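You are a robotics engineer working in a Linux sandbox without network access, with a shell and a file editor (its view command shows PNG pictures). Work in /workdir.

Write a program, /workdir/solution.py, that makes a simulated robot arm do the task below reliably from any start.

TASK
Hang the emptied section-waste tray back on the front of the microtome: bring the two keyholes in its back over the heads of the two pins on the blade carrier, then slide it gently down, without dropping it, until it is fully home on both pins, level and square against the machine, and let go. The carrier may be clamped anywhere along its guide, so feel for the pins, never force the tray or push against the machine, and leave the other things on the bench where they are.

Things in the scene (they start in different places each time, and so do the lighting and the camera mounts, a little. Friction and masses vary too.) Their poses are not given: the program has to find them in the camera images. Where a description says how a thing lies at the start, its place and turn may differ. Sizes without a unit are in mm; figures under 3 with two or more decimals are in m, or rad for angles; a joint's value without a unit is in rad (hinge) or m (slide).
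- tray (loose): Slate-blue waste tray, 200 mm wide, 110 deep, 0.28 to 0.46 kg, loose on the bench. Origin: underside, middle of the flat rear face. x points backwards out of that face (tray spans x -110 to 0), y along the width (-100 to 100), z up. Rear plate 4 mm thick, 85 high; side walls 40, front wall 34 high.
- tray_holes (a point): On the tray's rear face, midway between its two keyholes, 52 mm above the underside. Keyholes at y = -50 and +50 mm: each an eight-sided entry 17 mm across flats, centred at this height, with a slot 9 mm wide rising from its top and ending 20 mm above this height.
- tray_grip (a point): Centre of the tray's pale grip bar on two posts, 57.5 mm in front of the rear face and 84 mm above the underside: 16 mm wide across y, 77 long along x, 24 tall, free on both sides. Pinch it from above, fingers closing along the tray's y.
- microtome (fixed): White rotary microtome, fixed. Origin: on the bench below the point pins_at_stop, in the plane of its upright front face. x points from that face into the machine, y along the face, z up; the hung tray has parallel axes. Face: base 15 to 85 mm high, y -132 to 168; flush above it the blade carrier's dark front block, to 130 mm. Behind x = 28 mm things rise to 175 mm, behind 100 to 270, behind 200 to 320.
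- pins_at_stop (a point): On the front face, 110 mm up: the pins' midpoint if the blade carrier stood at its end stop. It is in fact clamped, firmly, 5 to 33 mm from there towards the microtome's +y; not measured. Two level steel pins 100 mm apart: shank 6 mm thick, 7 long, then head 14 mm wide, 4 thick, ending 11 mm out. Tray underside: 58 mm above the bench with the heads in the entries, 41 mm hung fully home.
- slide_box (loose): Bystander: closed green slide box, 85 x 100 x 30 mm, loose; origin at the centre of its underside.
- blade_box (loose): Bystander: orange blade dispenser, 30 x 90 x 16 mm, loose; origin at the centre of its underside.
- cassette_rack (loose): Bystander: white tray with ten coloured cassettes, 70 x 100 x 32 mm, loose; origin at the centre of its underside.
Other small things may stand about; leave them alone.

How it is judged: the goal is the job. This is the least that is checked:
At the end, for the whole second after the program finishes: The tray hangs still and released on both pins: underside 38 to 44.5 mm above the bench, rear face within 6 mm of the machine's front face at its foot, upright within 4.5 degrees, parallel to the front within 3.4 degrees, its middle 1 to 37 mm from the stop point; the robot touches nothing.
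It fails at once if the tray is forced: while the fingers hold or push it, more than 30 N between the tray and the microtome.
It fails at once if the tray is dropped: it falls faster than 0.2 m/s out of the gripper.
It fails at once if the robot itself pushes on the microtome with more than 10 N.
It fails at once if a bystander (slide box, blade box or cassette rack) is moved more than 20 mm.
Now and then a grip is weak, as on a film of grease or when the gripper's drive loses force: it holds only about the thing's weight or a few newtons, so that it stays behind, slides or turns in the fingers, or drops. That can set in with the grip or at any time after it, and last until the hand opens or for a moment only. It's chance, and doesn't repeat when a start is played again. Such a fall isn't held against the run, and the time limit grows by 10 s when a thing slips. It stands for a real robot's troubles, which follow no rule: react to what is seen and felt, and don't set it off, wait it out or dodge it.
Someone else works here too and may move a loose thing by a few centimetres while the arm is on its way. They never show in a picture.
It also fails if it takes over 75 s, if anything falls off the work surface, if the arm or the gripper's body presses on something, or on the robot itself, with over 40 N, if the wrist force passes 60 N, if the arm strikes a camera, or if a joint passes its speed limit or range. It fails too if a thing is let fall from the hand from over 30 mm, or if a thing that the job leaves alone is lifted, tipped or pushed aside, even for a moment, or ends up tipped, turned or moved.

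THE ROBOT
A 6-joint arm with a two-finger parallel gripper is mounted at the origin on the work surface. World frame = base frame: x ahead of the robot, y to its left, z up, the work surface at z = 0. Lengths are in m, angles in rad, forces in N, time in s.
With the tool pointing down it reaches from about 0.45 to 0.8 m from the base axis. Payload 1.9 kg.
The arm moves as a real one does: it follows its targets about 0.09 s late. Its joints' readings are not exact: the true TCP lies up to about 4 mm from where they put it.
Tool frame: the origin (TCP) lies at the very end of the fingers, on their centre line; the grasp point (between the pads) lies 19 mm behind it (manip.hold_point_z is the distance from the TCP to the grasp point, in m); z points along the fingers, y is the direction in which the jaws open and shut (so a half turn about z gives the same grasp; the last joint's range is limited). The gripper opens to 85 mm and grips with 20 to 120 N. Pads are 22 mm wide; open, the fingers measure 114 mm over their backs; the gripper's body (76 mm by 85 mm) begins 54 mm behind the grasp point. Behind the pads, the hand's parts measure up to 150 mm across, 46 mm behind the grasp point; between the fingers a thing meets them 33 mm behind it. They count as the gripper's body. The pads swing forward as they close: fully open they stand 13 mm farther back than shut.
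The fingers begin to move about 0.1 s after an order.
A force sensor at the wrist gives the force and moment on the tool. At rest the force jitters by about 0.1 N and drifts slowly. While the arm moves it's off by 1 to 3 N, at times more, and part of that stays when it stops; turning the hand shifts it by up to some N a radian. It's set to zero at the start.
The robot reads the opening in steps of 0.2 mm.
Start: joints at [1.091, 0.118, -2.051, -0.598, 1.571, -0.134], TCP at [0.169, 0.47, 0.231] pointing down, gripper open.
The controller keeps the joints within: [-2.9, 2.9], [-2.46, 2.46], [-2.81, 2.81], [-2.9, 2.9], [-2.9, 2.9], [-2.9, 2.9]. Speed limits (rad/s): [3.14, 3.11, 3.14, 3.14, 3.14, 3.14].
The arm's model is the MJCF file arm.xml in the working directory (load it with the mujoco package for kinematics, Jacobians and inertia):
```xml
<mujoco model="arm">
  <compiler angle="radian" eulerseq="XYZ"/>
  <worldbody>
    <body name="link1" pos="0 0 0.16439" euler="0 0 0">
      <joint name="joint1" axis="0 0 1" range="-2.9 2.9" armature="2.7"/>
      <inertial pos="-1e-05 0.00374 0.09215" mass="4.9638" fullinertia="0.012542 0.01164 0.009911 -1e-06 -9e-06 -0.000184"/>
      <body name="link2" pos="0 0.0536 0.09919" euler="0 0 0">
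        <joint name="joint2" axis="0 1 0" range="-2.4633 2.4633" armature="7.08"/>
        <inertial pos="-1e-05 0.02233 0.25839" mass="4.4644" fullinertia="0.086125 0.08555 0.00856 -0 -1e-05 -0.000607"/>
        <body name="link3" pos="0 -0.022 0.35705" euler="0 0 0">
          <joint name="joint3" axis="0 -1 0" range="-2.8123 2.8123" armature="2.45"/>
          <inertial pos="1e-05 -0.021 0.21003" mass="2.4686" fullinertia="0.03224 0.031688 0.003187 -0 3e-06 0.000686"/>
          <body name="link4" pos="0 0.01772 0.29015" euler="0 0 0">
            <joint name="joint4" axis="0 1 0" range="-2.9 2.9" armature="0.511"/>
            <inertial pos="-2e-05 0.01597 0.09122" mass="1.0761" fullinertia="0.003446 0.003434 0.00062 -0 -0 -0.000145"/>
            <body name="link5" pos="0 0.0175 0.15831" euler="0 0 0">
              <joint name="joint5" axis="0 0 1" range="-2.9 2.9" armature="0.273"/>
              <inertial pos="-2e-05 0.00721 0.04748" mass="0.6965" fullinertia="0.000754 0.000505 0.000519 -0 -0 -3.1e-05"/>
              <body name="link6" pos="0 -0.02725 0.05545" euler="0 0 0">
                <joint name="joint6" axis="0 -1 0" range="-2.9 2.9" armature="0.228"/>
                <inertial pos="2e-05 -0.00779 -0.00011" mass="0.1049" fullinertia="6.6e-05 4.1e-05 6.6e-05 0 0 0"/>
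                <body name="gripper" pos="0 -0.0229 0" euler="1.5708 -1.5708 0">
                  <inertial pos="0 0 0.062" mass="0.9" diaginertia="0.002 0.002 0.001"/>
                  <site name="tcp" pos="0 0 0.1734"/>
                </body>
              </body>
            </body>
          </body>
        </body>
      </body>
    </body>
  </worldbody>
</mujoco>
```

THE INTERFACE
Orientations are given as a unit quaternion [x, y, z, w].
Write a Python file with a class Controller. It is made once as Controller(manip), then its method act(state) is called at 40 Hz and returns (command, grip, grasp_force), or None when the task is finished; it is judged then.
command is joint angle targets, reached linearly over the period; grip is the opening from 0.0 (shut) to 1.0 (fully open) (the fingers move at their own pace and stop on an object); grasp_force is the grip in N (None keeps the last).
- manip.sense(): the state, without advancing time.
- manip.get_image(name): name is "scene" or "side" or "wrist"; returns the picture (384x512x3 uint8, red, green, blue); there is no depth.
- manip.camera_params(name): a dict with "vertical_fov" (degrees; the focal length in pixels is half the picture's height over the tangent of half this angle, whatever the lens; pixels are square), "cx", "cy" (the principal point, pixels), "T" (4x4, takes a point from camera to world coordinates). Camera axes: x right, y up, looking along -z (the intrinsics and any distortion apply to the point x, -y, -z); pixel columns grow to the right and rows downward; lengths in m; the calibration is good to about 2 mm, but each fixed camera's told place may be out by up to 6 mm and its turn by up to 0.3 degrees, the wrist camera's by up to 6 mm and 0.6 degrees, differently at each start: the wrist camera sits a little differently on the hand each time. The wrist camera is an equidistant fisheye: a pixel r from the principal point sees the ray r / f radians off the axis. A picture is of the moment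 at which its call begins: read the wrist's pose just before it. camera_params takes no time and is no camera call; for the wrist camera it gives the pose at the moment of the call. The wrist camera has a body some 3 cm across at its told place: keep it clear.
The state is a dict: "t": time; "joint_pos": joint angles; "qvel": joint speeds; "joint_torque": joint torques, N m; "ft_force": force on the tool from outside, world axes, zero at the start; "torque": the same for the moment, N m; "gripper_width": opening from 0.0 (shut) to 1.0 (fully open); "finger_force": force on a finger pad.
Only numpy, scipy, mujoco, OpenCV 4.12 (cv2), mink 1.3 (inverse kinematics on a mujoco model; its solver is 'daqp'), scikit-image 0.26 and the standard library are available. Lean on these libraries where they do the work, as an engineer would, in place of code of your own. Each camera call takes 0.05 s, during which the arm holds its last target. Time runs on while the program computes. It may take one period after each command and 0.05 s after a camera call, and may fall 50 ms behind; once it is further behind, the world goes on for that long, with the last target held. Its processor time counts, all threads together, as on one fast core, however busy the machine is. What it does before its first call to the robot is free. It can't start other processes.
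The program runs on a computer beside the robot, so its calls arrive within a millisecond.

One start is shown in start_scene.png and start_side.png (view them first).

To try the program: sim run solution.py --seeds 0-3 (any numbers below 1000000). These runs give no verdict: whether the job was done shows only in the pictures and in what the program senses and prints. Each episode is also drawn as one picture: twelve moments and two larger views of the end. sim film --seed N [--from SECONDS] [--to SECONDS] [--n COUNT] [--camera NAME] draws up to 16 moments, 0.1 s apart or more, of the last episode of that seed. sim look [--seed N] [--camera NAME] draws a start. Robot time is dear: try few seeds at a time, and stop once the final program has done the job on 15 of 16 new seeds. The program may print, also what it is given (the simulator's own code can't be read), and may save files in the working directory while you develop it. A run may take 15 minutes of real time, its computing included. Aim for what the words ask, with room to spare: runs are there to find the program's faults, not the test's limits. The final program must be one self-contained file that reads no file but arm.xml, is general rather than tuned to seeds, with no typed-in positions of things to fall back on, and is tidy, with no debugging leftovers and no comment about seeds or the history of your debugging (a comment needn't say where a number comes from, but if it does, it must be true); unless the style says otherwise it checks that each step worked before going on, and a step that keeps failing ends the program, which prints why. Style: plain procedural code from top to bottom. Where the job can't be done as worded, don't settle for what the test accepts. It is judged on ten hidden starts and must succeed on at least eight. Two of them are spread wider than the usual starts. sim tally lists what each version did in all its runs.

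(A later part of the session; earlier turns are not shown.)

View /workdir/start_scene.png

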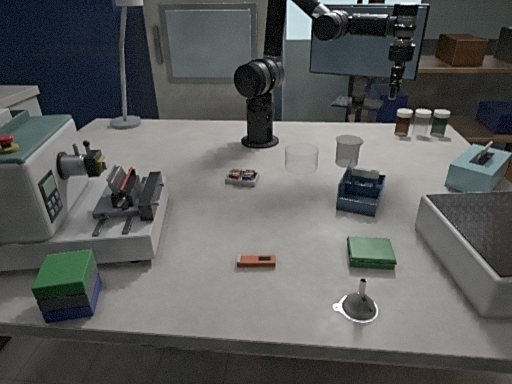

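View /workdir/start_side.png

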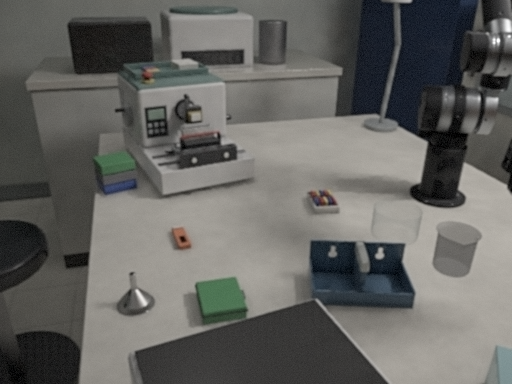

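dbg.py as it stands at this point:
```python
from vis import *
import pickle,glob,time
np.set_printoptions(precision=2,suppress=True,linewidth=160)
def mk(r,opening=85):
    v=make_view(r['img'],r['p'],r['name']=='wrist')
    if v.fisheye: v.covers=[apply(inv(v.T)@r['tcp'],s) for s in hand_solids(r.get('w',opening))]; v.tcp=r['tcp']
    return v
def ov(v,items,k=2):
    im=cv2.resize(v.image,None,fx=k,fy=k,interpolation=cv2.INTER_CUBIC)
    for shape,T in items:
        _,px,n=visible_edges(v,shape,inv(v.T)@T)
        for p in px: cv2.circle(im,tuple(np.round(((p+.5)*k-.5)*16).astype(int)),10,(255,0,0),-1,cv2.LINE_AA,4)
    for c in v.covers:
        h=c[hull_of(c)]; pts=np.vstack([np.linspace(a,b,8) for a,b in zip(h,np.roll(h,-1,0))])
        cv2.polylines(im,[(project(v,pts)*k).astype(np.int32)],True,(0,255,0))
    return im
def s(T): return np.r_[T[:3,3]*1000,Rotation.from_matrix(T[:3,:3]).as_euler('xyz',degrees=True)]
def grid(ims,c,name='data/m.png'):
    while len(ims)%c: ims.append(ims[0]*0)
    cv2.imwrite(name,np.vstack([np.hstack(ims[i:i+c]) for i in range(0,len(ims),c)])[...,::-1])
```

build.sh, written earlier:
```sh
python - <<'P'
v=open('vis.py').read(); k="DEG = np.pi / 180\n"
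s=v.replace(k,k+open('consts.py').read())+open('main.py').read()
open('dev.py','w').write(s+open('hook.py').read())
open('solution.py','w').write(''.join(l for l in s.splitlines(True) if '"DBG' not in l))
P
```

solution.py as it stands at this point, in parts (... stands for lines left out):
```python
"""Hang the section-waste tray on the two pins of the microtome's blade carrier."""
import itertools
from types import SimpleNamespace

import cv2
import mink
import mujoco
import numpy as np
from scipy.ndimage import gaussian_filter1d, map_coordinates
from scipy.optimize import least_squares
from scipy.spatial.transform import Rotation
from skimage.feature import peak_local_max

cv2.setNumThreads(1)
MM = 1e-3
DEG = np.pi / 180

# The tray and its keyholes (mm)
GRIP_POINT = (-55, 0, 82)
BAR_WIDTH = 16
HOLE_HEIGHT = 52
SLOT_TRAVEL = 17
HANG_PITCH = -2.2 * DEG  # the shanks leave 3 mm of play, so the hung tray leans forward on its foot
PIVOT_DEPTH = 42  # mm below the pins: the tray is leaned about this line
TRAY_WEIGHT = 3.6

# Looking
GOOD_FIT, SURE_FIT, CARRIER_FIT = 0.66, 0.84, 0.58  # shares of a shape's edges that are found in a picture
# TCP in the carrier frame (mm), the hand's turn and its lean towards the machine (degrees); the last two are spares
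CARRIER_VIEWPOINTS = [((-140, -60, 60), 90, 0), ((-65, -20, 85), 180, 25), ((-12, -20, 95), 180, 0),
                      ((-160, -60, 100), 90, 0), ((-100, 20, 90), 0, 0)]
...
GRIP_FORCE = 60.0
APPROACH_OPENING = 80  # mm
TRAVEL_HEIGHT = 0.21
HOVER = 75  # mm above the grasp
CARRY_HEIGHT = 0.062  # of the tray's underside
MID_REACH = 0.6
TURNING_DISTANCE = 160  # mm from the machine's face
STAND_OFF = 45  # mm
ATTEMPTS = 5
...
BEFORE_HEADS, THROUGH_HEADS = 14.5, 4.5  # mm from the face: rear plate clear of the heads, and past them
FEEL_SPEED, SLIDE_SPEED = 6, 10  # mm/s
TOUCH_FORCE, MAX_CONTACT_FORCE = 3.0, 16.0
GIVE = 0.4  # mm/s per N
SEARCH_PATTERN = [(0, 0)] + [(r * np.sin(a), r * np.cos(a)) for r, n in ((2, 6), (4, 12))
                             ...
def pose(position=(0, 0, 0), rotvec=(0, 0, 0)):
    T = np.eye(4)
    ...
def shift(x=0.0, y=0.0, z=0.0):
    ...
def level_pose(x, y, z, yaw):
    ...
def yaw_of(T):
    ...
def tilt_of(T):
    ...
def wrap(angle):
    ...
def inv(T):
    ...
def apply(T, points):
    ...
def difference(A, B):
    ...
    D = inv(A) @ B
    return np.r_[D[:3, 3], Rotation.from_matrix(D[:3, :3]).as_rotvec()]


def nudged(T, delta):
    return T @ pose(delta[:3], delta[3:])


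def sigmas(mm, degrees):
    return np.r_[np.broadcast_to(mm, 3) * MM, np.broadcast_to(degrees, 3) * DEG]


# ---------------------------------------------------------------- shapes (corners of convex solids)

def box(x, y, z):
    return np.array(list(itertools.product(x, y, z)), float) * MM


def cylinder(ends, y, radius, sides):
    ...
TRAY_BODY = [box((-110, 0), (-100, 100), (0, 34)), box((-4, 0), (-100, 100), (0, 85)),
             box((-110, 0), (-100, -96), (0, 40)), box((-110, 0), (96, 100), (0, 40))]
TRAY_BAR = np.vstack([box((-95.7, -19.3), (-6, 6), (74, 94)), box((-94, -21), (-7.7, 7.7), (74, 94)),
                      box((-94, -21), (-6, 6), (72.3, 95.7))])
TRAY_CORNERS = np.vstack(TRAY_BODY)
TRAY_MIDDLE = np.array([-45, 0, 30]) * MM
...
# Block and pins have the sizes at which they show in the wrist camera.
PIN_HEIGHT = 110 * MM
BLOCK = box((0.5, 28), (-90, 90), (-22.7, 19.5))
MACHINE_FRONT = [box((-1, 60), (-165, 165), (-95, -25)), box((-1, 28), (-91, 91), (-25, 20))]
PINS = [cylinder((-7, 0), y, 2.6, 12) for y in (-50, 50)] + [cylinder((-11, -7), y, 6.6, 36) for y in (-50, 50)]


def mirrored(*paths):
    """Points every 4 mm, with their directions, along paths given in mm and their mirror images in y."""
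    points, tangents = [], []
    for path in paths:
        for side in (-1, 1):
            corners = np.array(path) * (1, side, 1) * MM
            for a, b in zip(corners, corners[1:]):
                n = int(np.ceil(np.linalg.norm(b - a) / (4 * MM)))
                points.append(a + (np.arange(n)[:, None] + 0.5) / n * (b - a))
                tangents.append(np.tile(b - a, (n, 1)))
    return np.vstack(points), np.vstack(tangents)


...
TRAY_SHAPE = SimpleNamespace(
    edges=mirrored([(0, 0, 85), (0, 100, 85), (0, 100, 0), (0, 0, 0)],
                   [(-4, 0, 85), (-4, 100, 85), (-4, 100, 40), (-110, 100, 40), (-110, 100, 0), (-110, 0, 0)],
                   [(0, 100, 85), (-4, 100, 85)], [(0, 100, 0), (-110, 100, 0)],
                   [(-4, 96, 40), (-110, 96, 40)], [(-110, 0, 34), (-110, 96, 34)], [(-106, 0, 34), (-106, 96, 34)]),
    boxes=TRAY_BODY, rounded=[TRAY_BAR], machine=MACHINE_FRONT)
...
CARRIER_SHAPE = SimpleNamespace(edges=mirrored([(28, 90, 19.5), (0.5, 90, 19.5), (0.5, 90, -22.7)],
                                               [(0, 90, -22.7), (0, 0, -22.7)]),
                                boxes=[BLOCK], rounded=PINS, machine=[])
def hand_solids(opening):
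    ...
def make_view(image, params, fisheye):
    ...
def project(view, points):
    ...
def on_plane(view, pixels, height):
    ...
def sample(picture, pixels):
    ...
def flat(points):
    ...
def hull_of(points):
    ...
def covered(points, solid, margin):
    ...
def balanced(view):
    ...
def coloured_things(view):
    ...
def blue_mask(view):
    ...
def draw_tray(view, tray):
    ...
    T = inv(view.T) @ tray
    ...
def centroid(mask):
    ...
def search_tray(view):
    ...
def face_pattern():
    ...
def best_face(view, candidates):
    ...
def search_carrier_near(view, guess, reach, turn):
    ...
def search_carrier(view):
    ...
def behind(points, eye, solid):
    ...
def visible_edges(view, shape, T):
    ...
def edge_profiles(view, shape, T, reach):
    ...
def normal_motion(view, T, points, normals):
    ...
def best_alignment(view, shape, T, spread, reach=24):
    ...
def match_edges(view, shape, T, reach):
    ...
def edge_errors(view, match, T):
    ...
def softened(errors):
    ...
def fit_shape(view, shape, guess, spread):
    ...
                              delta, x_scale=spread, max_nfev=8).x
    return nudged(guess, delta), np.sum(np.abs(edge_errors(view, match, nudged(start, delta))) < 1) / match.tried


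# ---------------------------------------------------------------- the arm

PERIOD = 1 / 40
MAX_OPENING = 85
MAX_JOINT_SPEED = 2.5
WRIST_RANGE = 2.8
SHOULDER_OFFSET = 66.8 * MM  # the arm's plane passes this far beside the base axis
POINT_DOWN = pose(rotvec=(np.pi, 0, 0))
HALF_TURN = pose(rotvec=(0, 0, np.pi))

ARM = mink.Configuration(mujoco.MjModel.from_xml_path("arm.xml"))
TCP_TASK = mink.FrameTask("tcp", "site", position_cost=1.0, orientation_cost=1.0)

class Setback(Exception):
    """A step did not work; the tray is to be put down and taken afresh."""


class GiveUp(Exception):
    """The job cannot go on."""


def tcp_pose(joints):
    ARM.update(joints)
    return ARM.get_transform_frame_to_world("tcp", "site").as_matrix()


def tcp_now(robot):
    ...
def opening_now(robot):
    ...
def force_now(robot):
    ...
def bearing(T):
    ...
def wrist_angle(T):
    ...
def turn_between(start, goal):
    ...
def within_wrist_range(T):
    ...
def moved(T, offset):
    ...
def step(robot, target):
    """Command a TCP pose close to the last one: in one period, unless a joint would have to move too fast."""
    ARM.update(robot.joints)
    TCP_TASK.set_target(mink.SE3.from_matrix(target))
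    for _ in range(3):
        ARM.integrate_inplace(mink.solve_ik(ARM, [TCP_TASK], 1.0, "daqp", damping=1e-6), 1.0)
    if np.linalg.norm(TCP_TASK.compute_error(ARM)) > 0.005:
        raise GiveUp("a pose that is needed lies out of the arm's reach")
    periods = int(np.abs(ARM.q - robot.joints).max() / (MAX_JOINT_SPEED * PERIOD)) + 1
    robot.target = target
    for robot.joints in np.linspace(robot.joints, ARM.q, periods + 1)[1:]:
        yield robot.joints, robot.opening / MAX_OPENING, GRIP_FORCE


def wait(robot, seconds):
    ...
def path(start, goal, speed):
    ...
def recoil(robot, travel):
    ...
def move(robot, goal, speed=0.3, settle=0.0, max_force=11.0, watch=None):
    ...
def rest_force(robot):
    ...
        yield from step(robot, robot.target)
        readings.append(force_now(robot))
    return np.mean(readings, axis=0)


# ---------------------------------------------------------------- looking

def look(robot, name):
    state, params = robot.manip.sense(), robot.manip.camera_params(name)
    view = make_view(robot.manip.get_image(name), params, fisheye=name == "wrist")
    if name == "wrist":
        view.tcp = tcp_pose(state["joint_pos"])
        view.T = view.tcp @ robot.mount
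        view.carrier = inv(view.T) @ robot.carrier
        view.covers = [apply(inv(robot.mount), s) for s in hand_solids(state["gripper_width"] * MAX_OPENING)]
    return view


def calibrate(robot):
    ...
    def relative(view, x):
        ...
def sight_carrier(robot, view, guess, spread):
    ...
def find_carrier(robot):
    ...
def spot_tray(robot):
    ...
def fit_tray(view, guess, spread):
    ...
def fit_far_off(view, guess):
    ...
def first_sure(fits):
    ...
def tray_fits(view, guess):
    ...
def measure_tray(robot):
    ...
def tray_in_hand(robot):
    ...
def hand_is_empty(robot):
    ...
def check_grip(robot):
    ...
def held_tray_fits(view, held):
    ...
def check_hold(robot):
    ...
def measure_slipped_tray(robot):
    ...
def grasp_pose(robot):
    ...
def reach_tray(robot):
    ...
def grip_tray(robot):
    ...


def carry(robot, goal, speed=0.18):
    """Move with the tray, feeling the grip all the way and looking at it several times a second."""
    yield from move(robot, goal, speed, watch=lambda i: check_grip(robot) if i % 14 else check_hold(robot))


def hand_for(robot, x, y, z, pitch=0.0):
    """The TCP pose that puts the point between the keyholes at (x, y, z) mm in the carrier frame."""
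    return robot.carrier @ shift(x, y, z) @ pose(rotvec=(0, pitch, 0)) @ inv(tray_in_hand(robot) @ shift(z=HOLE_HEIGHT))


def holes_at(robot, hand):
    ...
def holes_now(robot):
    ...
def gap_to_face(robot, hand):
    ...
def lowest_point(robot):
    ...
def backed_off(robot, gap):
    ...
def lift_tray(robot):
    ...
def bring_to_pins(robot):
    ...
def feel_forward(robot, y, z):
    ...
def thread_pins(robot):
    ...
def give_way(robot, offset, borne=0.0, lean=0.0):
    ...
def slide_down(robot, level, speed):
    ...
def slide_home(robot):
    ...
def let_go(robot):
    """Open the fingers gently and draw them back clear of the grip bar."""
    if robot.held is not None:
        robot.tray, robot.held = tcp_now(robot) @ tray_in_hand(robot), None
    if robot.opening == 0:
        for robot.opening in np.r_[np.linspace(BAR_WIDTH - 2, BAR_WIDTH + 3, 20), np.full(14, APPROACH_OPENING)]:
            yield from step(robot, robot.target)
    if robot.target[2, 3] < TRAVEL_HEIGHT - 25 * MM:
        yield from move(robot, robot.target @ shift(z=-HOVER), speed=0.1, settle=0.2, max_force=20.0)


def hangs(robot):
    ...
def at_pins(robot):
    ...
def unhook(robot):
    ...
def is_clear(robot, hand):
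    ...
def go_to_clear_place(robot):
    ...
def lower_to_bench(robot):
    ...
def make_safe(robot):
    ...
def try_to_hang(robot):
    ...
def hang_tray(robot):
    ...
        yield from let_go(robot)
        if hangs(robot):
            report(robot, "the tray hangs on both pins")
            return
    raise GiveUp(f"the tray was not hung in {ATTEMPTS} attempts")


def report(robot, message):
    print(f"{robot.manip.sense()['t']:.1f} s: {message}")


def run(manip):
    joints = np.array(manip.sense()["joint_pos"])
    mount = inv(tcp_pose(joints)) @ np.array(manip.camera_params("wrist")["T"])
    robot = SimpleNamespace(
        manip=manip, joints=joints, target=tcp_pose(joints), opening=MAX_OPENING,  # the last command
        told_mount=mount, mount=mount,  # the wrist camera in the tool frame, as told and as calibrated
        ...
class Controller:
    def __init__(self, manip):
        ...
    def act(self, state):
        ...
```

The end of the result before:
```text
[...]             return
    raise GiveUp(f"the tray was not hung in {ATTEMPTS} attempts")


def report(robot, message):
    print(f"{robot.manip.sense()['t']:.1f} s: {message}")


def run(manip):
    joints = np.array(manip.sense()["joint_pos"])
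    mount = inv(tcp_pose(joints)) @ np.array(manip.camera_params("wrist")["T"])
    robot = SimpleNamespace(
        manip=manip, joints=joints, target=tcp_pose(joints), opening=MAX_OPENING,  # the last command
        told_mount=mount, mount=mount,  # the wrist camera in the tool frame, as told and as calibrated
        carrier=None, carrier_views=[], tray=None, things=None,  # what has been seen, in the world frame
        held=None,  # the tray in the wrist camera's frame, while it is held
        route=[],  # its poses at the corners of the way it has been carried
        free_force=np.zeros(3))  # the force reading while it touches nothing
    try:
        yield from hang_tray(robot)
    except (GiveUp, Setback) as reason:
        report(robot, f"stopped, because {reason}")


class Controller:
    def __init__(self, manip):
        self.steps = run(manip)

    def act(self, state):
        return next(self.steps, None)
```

```bash
cd /workdir; python - <<'E'
s=open('main.py').read()
def rep(a,b):
    global s
    assert a in s,a
    s=s.replace(a,b)
rep("def hand_for(robot, x, y, z, pitch=0.0):","def hand_for(robot, x, y, z):")
rep("shift(x, y, z) @ pose(rotvec=(0, pitch, 0)) @ inv(tray_in_hand(robot) @ shift(z=HOLE_HEIGHT))","shift(x, y, z - HOLE_HEIGHT) @ inv(tray_in_hand(robot))")
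rep('''    for robot.joints in np.linspace(robot.joints, ARM.q, periods + 1)[1:]:
        yield robot.joints,''','''    for joints in np.linspace(robot.joints, ARM.q, periods + 1)[1:]:
        robot.joints = joints
        yield joints,''')
rep('''        for robot.opening in np.r_[np.linspace(BAR_WIDTH - 2, BAR_WIDTH + 3, 20), np.full(14, APPROACH_OPENING)]:
            yield from step(robot, robot.target)
''','''        for opening in np.linspace(BAR_WIDTH - 2, BAR_WIDTH + 3, 20):
            robot.opening = opening
            yield from step(robot, robot.target)
        robot.opening = APPROACH_OPENING
        yield from wait(robot, 0.35)
''')
rep('''def look(robot, name):
''','''def look(robot, name):
    """Take a picture. A wrist view also carries what can hide things in it: the gripper and the machine."""
''')
rep("MAX_OPENING = 85\n","MAX_OPENING = 85  # mm\n")
rep("WRIST_RANGE = 2.8\n","WRIST_RANGE = 2.8  # of the last joint, a little inside its limit\n")
rep("def report(robot, message):\n    print(f\"{robot.manip.sense()['t']:.1f} s: {message}\")\n\n\n","")
rep("def tcp_pose(joints):","def report(robot, message):\n    print(f\"{robot.manip.sense()['t']:.1f} s: {message}\")\n\n\ndef tcp_pose(joints):")
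open('main.py','w').write(s)
s=open('vis.py').read()
rep("def mirrored(*paths):","def mirrored(*lines):"); rep("along paths given","along lines given"); rep("for path in paths:","for line in lines:"); rep("np.array(path) *","np.array(line) *")
rep('''blade carrier."""
''','''blade carrier.

The pins are measured with the wrist camera, which is calibrated on the same pictures. The tray is then taken
by its grip bar, carried to the pins, threaded and slid home by feel. If it slips, it is put down and taken again.
Steps that move the robot are generators of one command per period. Units are m, rad, N and s, unless noted.
"""
''')
rep("def sigmas(mm, degrees):\n",'def sigmas(mm, degrees):\n    """Six sizes to go with a pose difference, from one or three in mm and one or three in degrees."""\n')
rep("shapes (corners of convex solids)","shapes (corners of convex solids, given in mm)")
open('vis.py','w').write(s)
s=open('consts.py').read()
rep('''# The tray and its keyholes (mm)
GRIP_POINT = (-55, 0, 82)
BAR_WIDTH = 16
HOLE_HEIGHT = 52
SLOT_TRAVEL = 17
''','''# The tray and its keyholes
GRIP_POINT = (-55, 0, 82)  # mm, in the tray's frame
BAR_WIDTH, HOLE_HEIGHT, SLOT_TRAVEL = 16, 52, 17  # mm
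''')
rep("TRAY_WEIGHT = 3.6","TRAY_WEIGHT = 3.6  # the middle of its range")
open('consts.py','w').write(s)
E
sh build.sh; awk 'length>120{print FILENAME":"NR}' solution.py; grep -n DBG solution.py
for s in $(seq 300 347); do sim look --seed $s --camera side >/dev/null; done; ls pics | grep 300
cat > t8.py <<'E'
from dbg import *
import solution as S
p=pickle.load(open(sorted(glob.glob('data/s1_*'))[0],'rb'))[1]['p']; ims=[]; sc=[]
for k in range(300,348):
    im=cv2.imread(glob.glob(f'pics/look_{k}*')[0])[...,::-1].copy(); v=S.make_view(im,p,False)
    C,a=S.search_carrier(v); T,b=S.search_tray(v); sc.append((a,b))
    for q in project(v,apply(inv(v.T)@C,np.array([[-11,50,0],[-11,-50,0]])*MM)): cv2.circle(im,tuple(q.round().astype(int)),4,(255,0,0))
    if T is not None:
        for q in project(v,apply(inv(v.T)@T,np.array([[0,100,85],[0,-100,85]])*MM)): cv2.circle(im,tuple(q.round().astype(int)),3,(255,255,0),-1)
    ims.append(im[100:340,130:450])
grid(ims,6); print(np.sort(sc,0)[:5])
E
python t8.py
```

View /workdir/data/m.png

```text
Traceback (most recent call last):
  File "/workdir/t8.py", line 5, in <module>
    im=cv2.imread(glob.glob(f'pics/look_{k}*')[0])[...,::-1].copy(); v=S.make_view(im,p,False)
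                  ~~~~~~~~~~~~~~~~~~~~~~~~~~~~^^^
IndexError: list index out of range
```

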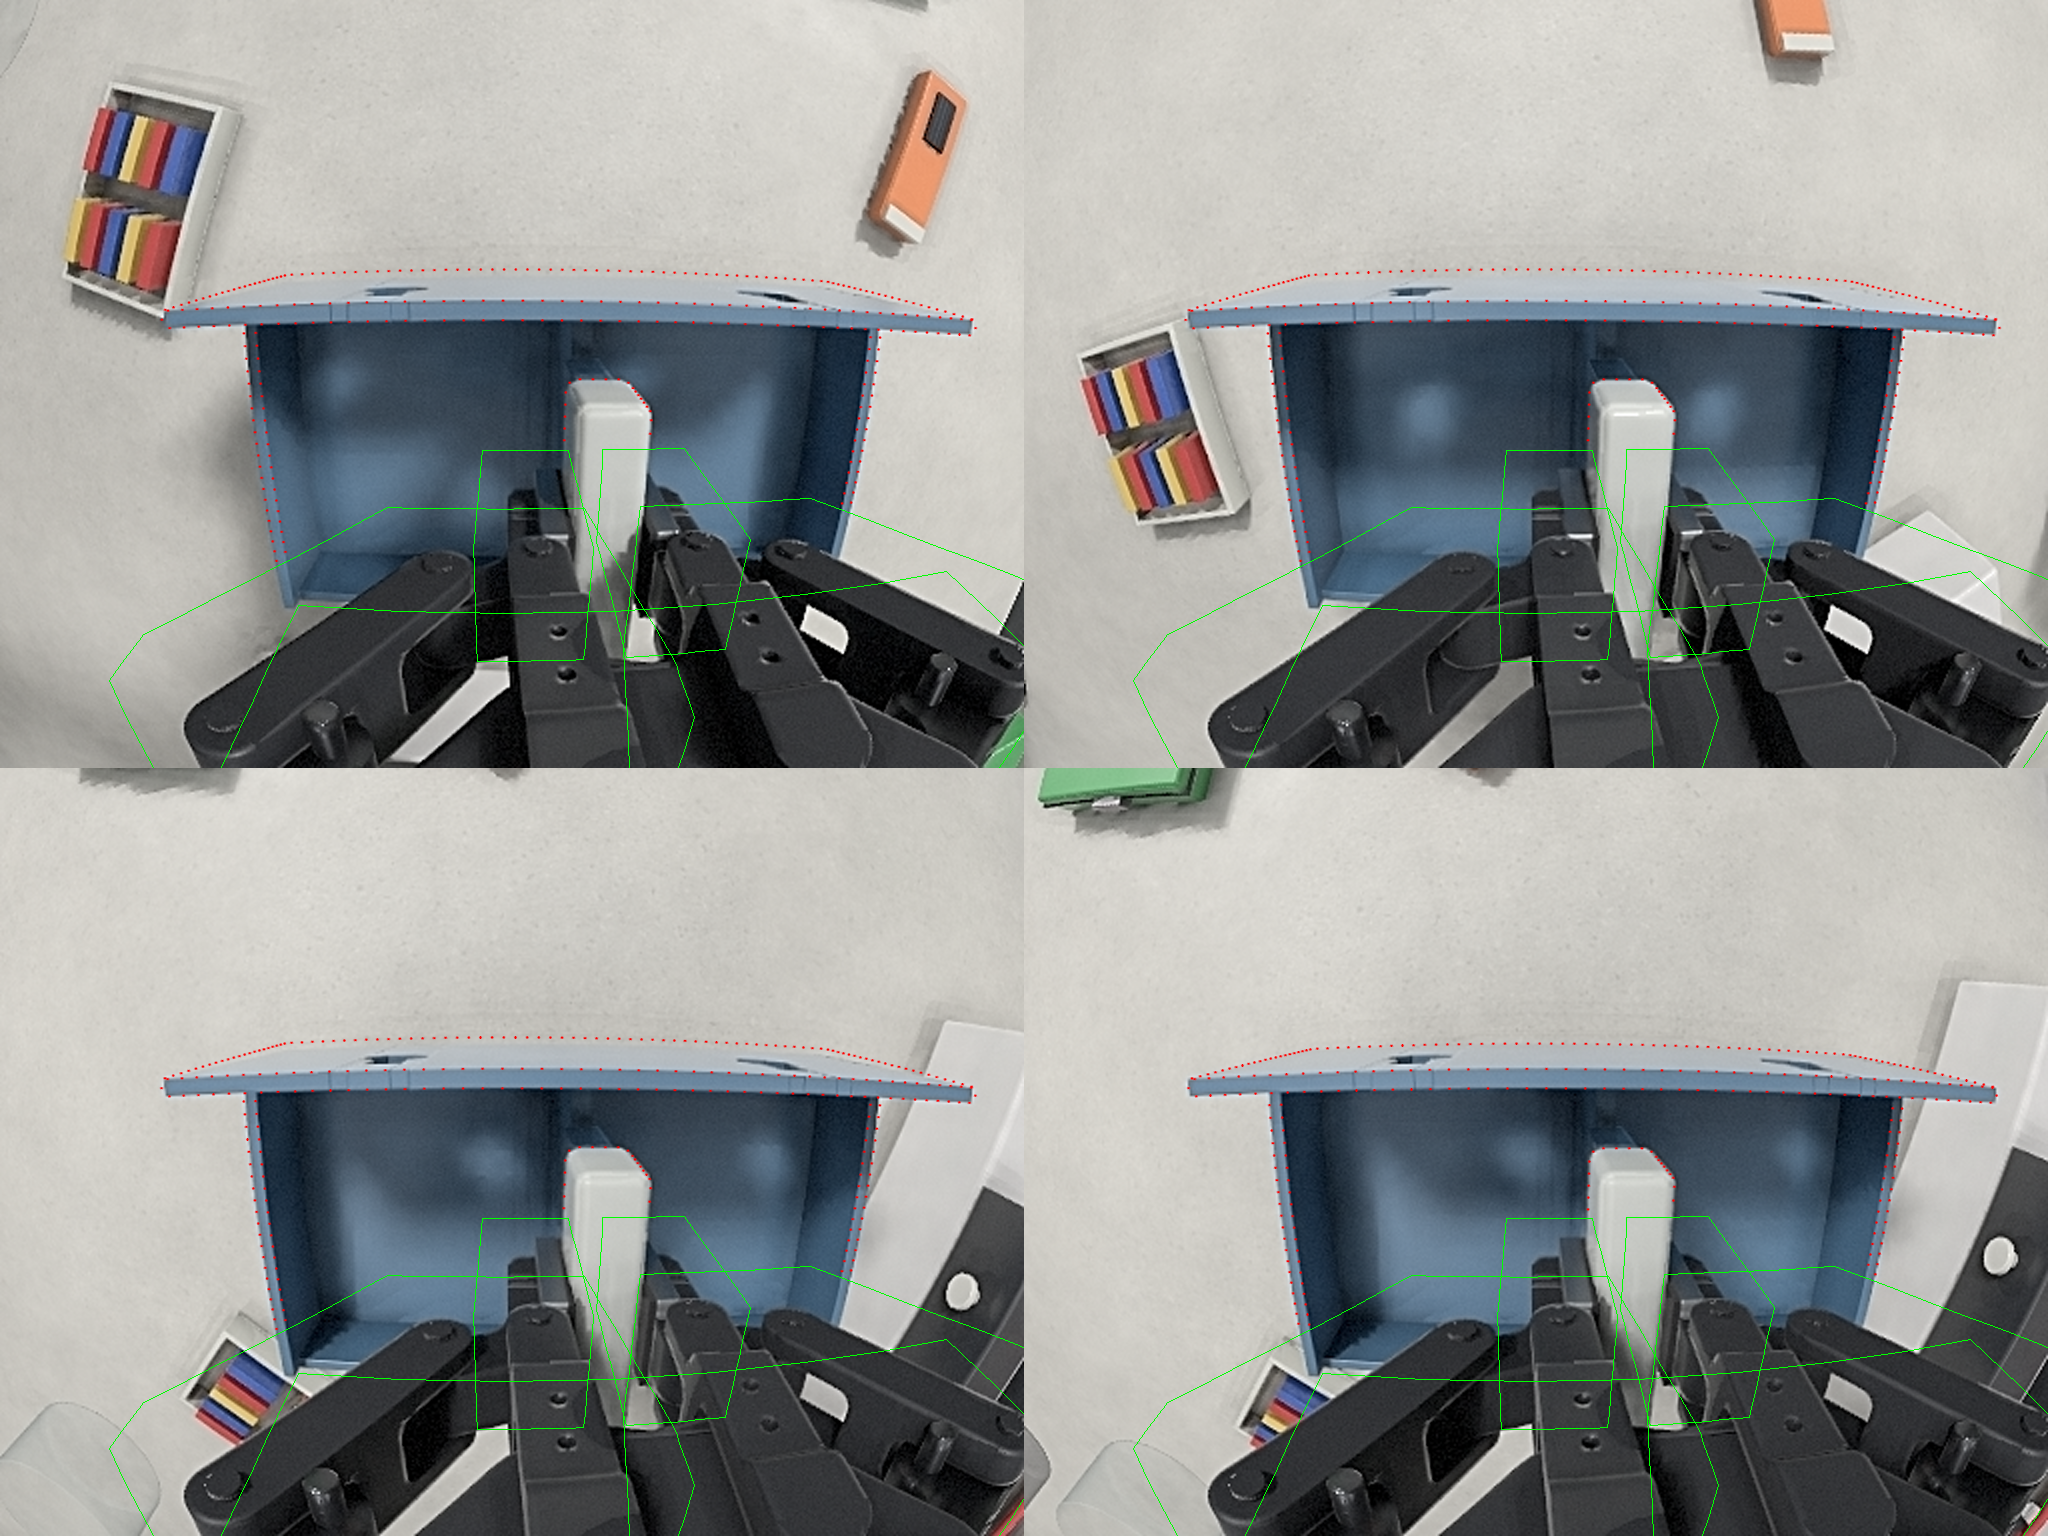

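```bash
cd /workdir; sim look --seed 300 --camera side; ls -t pics | head -60 | tr '\n' ' '
```

```text
picture: /workdir/pics/look_76.png
look_76.png look_75.png look_74.png look_73.png look_72.png look_71.png look_70.png look_69.png look_68.png look_67.png look_66.png look_65.png look_64.png look_63.png look_62.png look_61.png look_60.png look_59.png look_58.png look_57.png look_56.png look_55.png look_54.png look_53.png look_52.png look_51.png look_50.png look_49.png look_48.png look_47.png look_46.png look_45.png look_44.png look_43.png look_42.png look_41.png look_40.png look_39.png look_38.png look_37.png look_36.png look_35.png look_34.png look_33.png look_32.png look_31.png look_30.png look_29.png look_28.png film_37_113.png film_37_112.png film_37_111.png film_37_110.png film_37_109.png film_37_108.png film_37_107.png film_37_106.png film_29_105.png film_29_104.png film_29_103.png
```

```bash
cd /workdir; sed -i "s/glob.glob(f'pics\/look_{k}\*')\[0\]/f'pics\/look_{k-272}.png'/" t8.py; python t8.py
```

View /workdir/data/m.png

View /workdir/pics/film_37_108.png

```text
[[0.84 0.59]
 [0.88 0.64]
 [0.88 0.69]
 [0.89 0.7 ]
 [0.89 0.71]]
```

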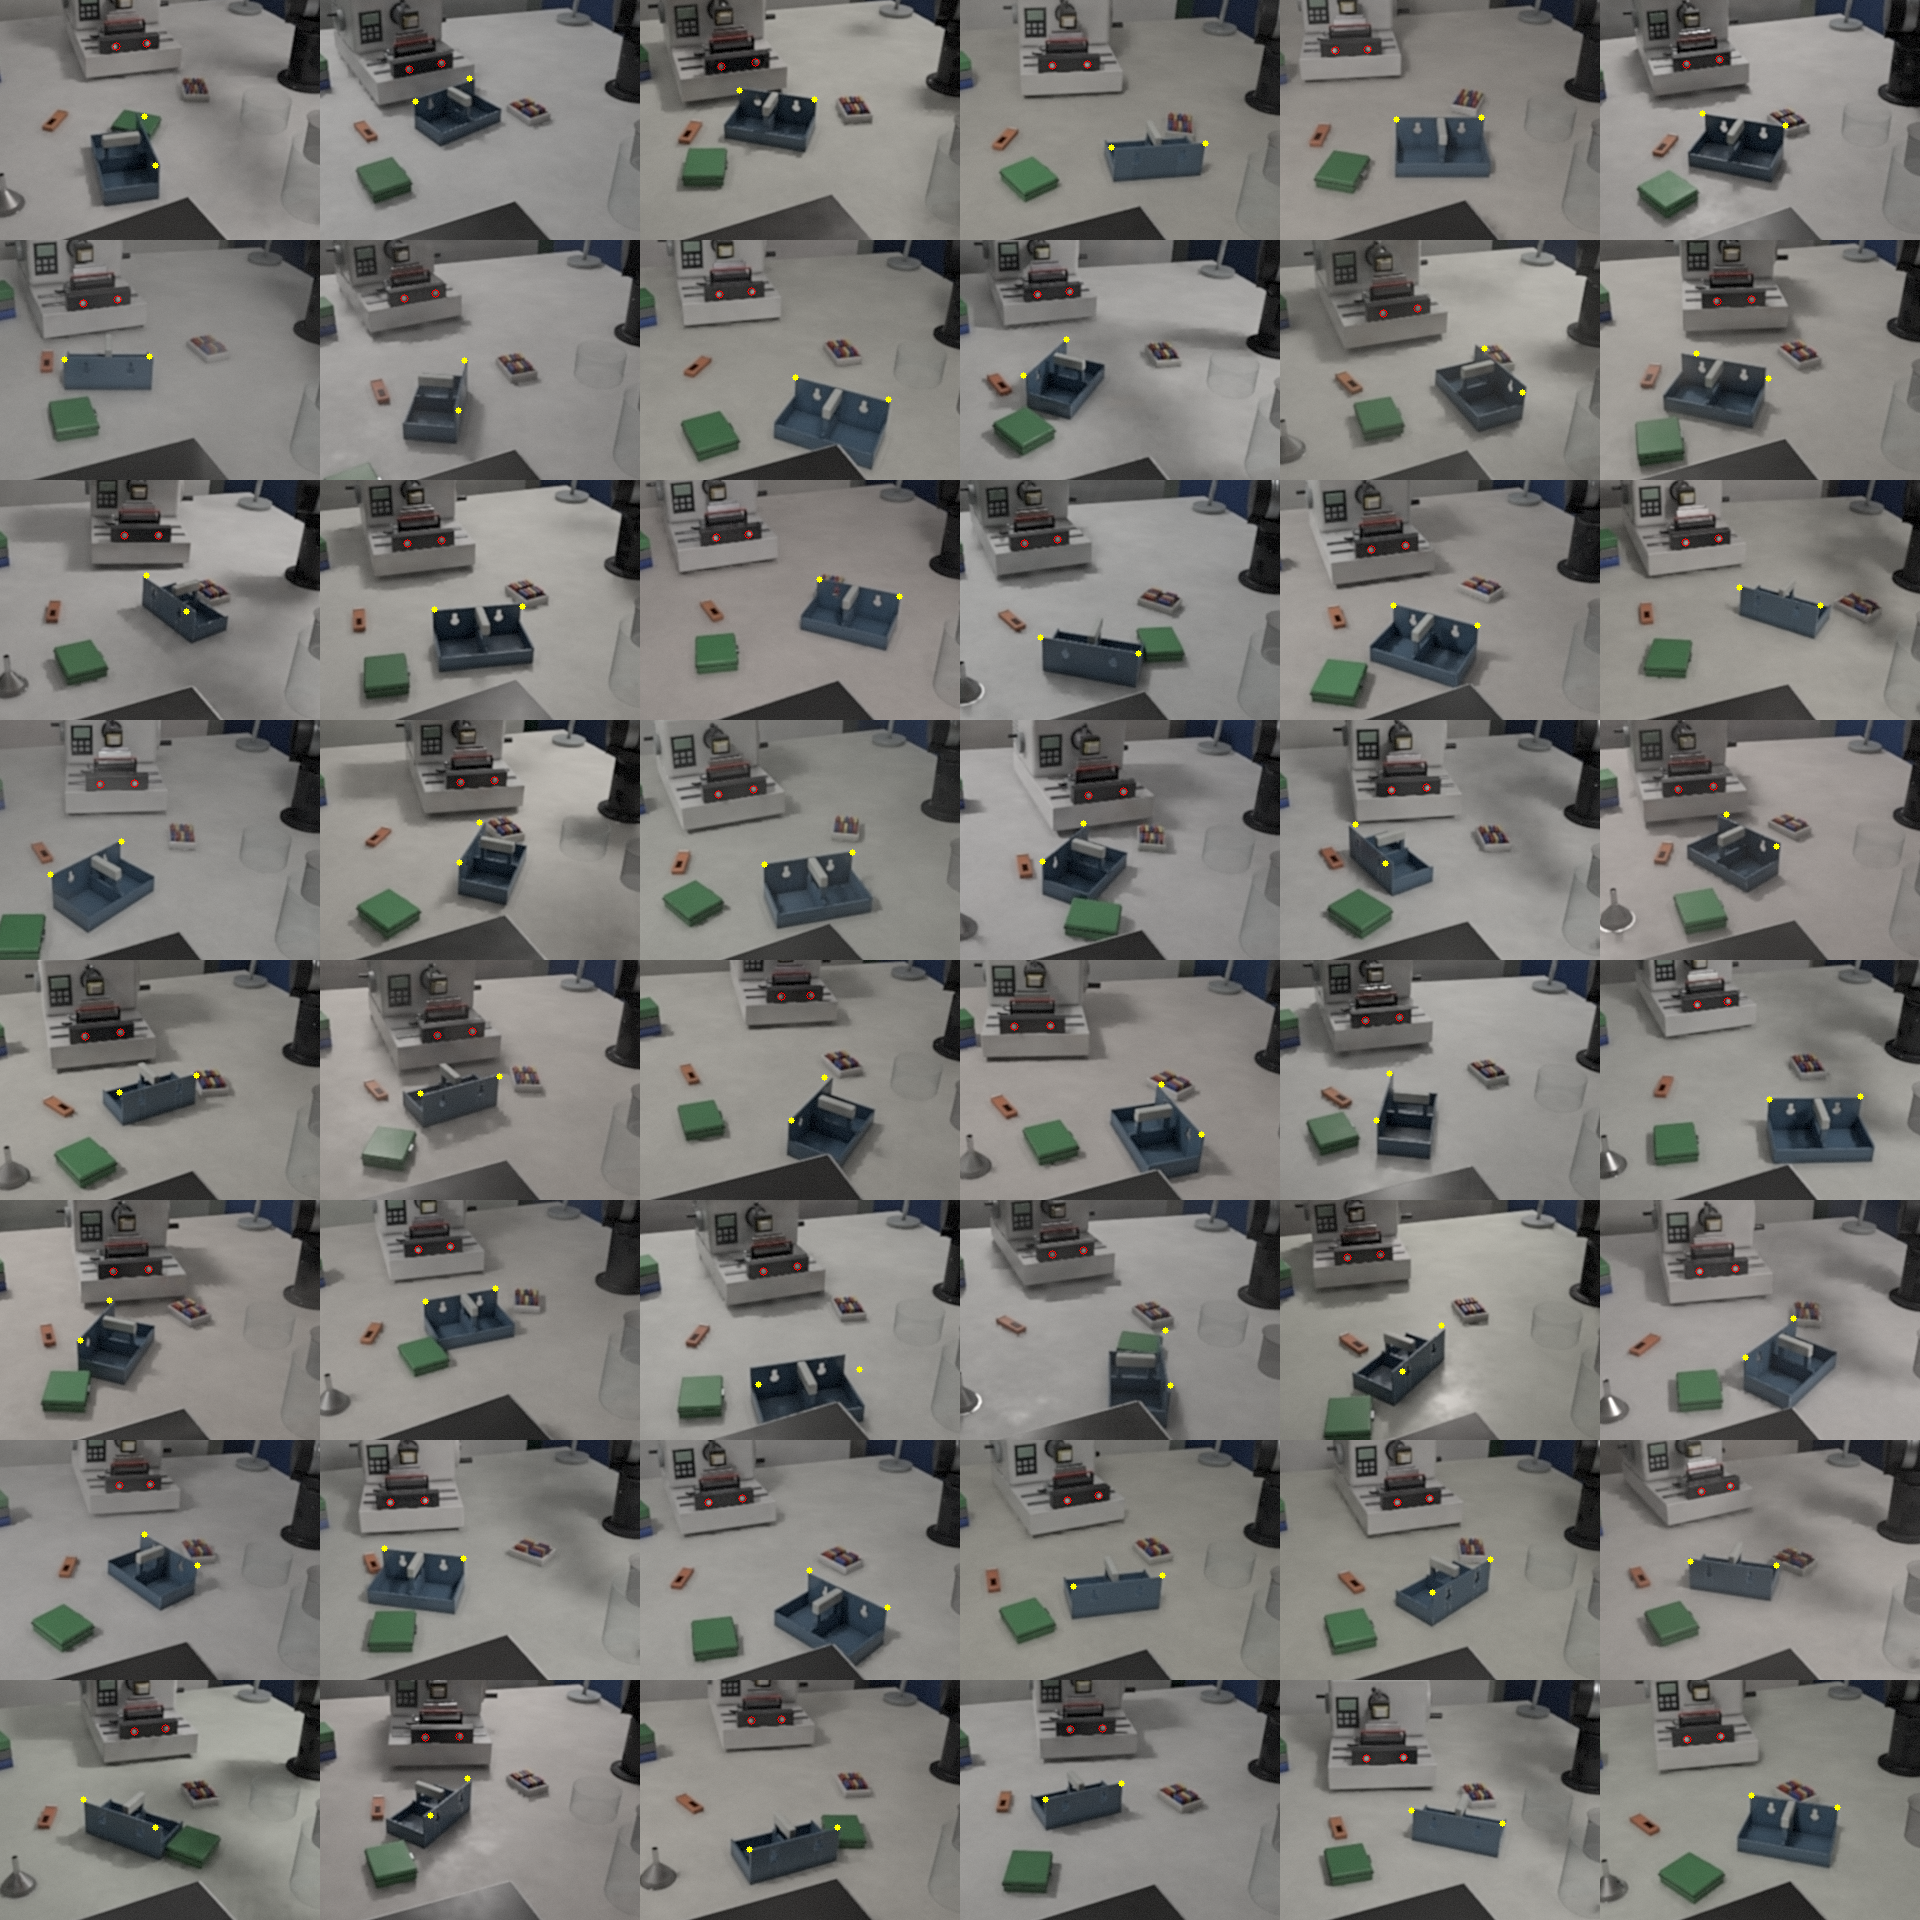

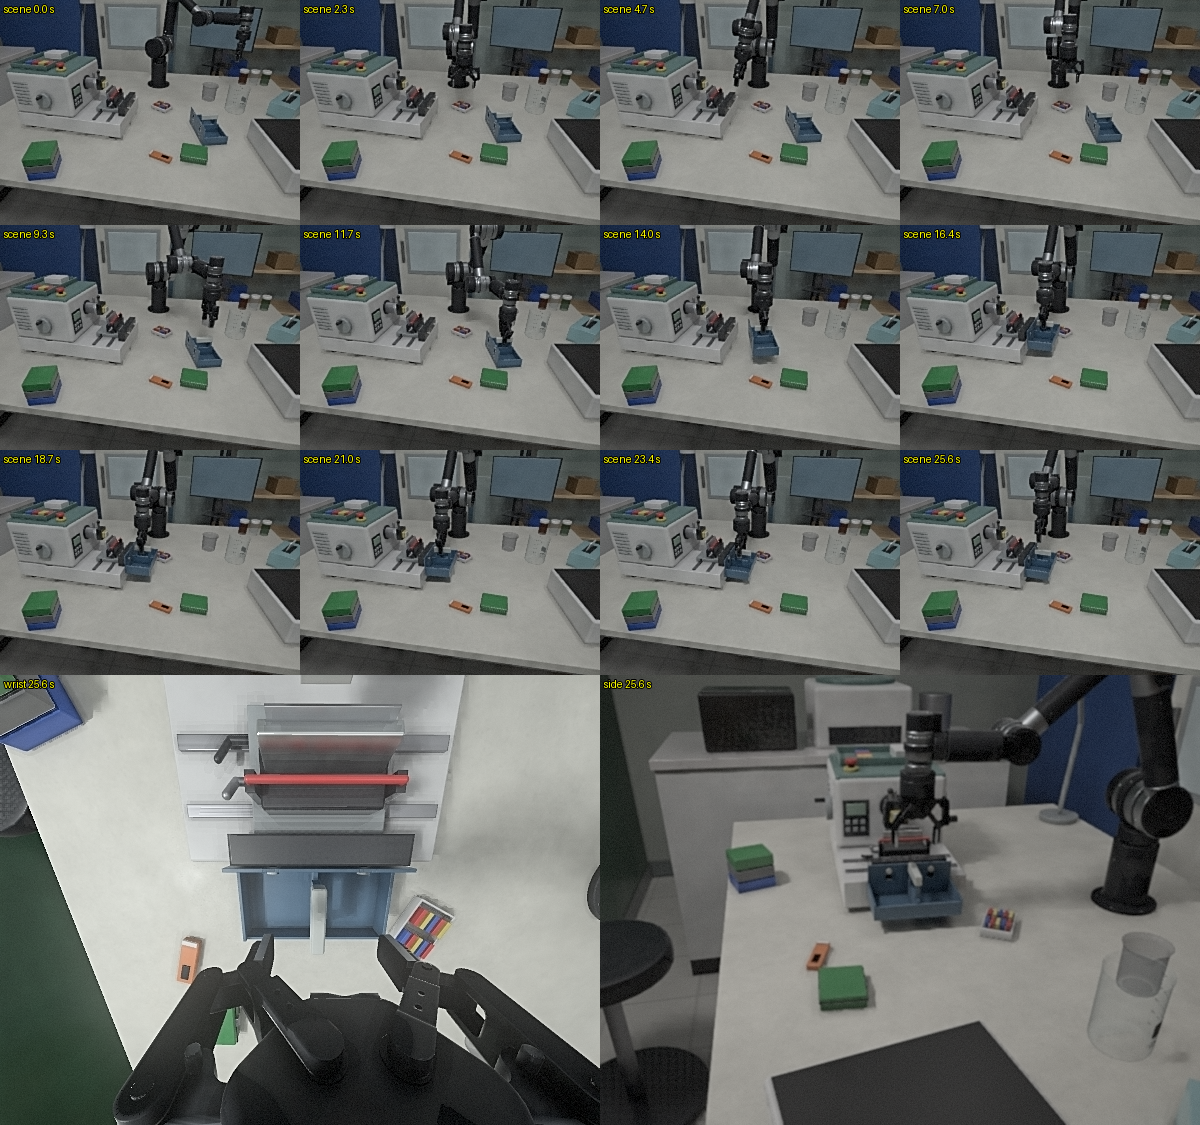

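```bash
cd /workdir; sim run solution.py --seeds 500-507
```

```text
seed 500: ran (27.87 s, 0.62 s of it while the program computed)
  peaks (forces smoothed over 0.04 s; joint_speed as a share of its limit): {'wrist_N': 5.48, 'joint_speed': 0.65}; upsets: ['tray was moved 22 mm at 9.8 s']
  printed:
    26.6 s: the tray hangs on both pins
seed 501: ran (27.59 s, 0.54 s of it while the program computed)
  peaks (forces smoothed over 0.04 s; joint_speed as a share of its limit): {'wrist_N': 6.2, 'joint_speed': 0.64}
  printed:
    26.3 s: the tray hangs on both pins
seed 502: ran (28.42 s, 0.72 s of it while the program computed)
  peaks (forces smoothed over 0.04 s; joint_speed as a share of its limit): {'wrist_N': 5.63, 'joint_speed': 0.67}; upsets: ['tray was moved 20 mm at 1.3 s']
  printed:
    27.1 s: the tray hangs on both pins
seed 503: ran (25.92 s, 0.37 s of it while the program computed)
  peaks (forces smoothed over 0.04 s; joint_speed as a share of its limit): {'wrist_N': 4.82, 'joint_speed': 0.65}
  printed:
    24.6 s: the tray hangs on both pins
seed 504: ran (32.09 s, 0.32 s of it while the program computed)
  peaks (forces smoothed over 0.04 s; joint_speed as a share of its limit): {'wrist_N': 11.86, 'joint_speed': 0.65}
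  printed:
    12.7 s: the tray has slipped in the fingers
    27.8 s: the tray has stuck on its way down
    30.8 s: the tray hangs on both pins
seed 505: ran (24.97 s, 0.42 s of it while the program computed)
  peaks (forces smoothed over 0.04 s; joint_speed as a share of its limit): {'wrist_N': 11.49, 'joint_speed': 0.67}
  printed:
    20.7 s: the tray has stuck on its way down
    23.7 s: the tray hangs on both pins
seed 506: ran (27.56 s, 0.41 s of it while the program computed)
  peaks (forces smoothed over 0.04 s; joint_speed as a share of its limit): {'wrist_N': 5.05, 'joint_speed': 0.67}; upsets: ['tray was moved 34 mm at 7.2 s']
  printed:
    26.3 s: the tray hangs on both pins
seed 507: ran (27.32 s, 0.52 s of it while the program computed)
  peaks (forces smoothed over 0.04 s; joint_speed as a share of its limit): {'wrist_N': 6.01, 'joint_speed': 0.66}
  printed:
    26.0 s: the tray hangs on both pins
seed 500 drawn, picture: /workdir/pics/film_45_500.png
seed 501 drawn, picture: /workdir/pics/film_45_501.png
seed 502 drawn, picture: /workdir/pics/film_45_502.png
seed 503 drawn, picture: /workdir/pics/film_45_503.png
seed 504 drawn, picture: /workdir/pics/film_45_504.png
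seed 505 drawn, picture: /workdir/pics/film_45_505.png
seed 506 drawn, picture: /workdir/pics/film_45_506.png
seed 507 drawn, picture: /workdir/pics/film_45_507.png
8 run
```

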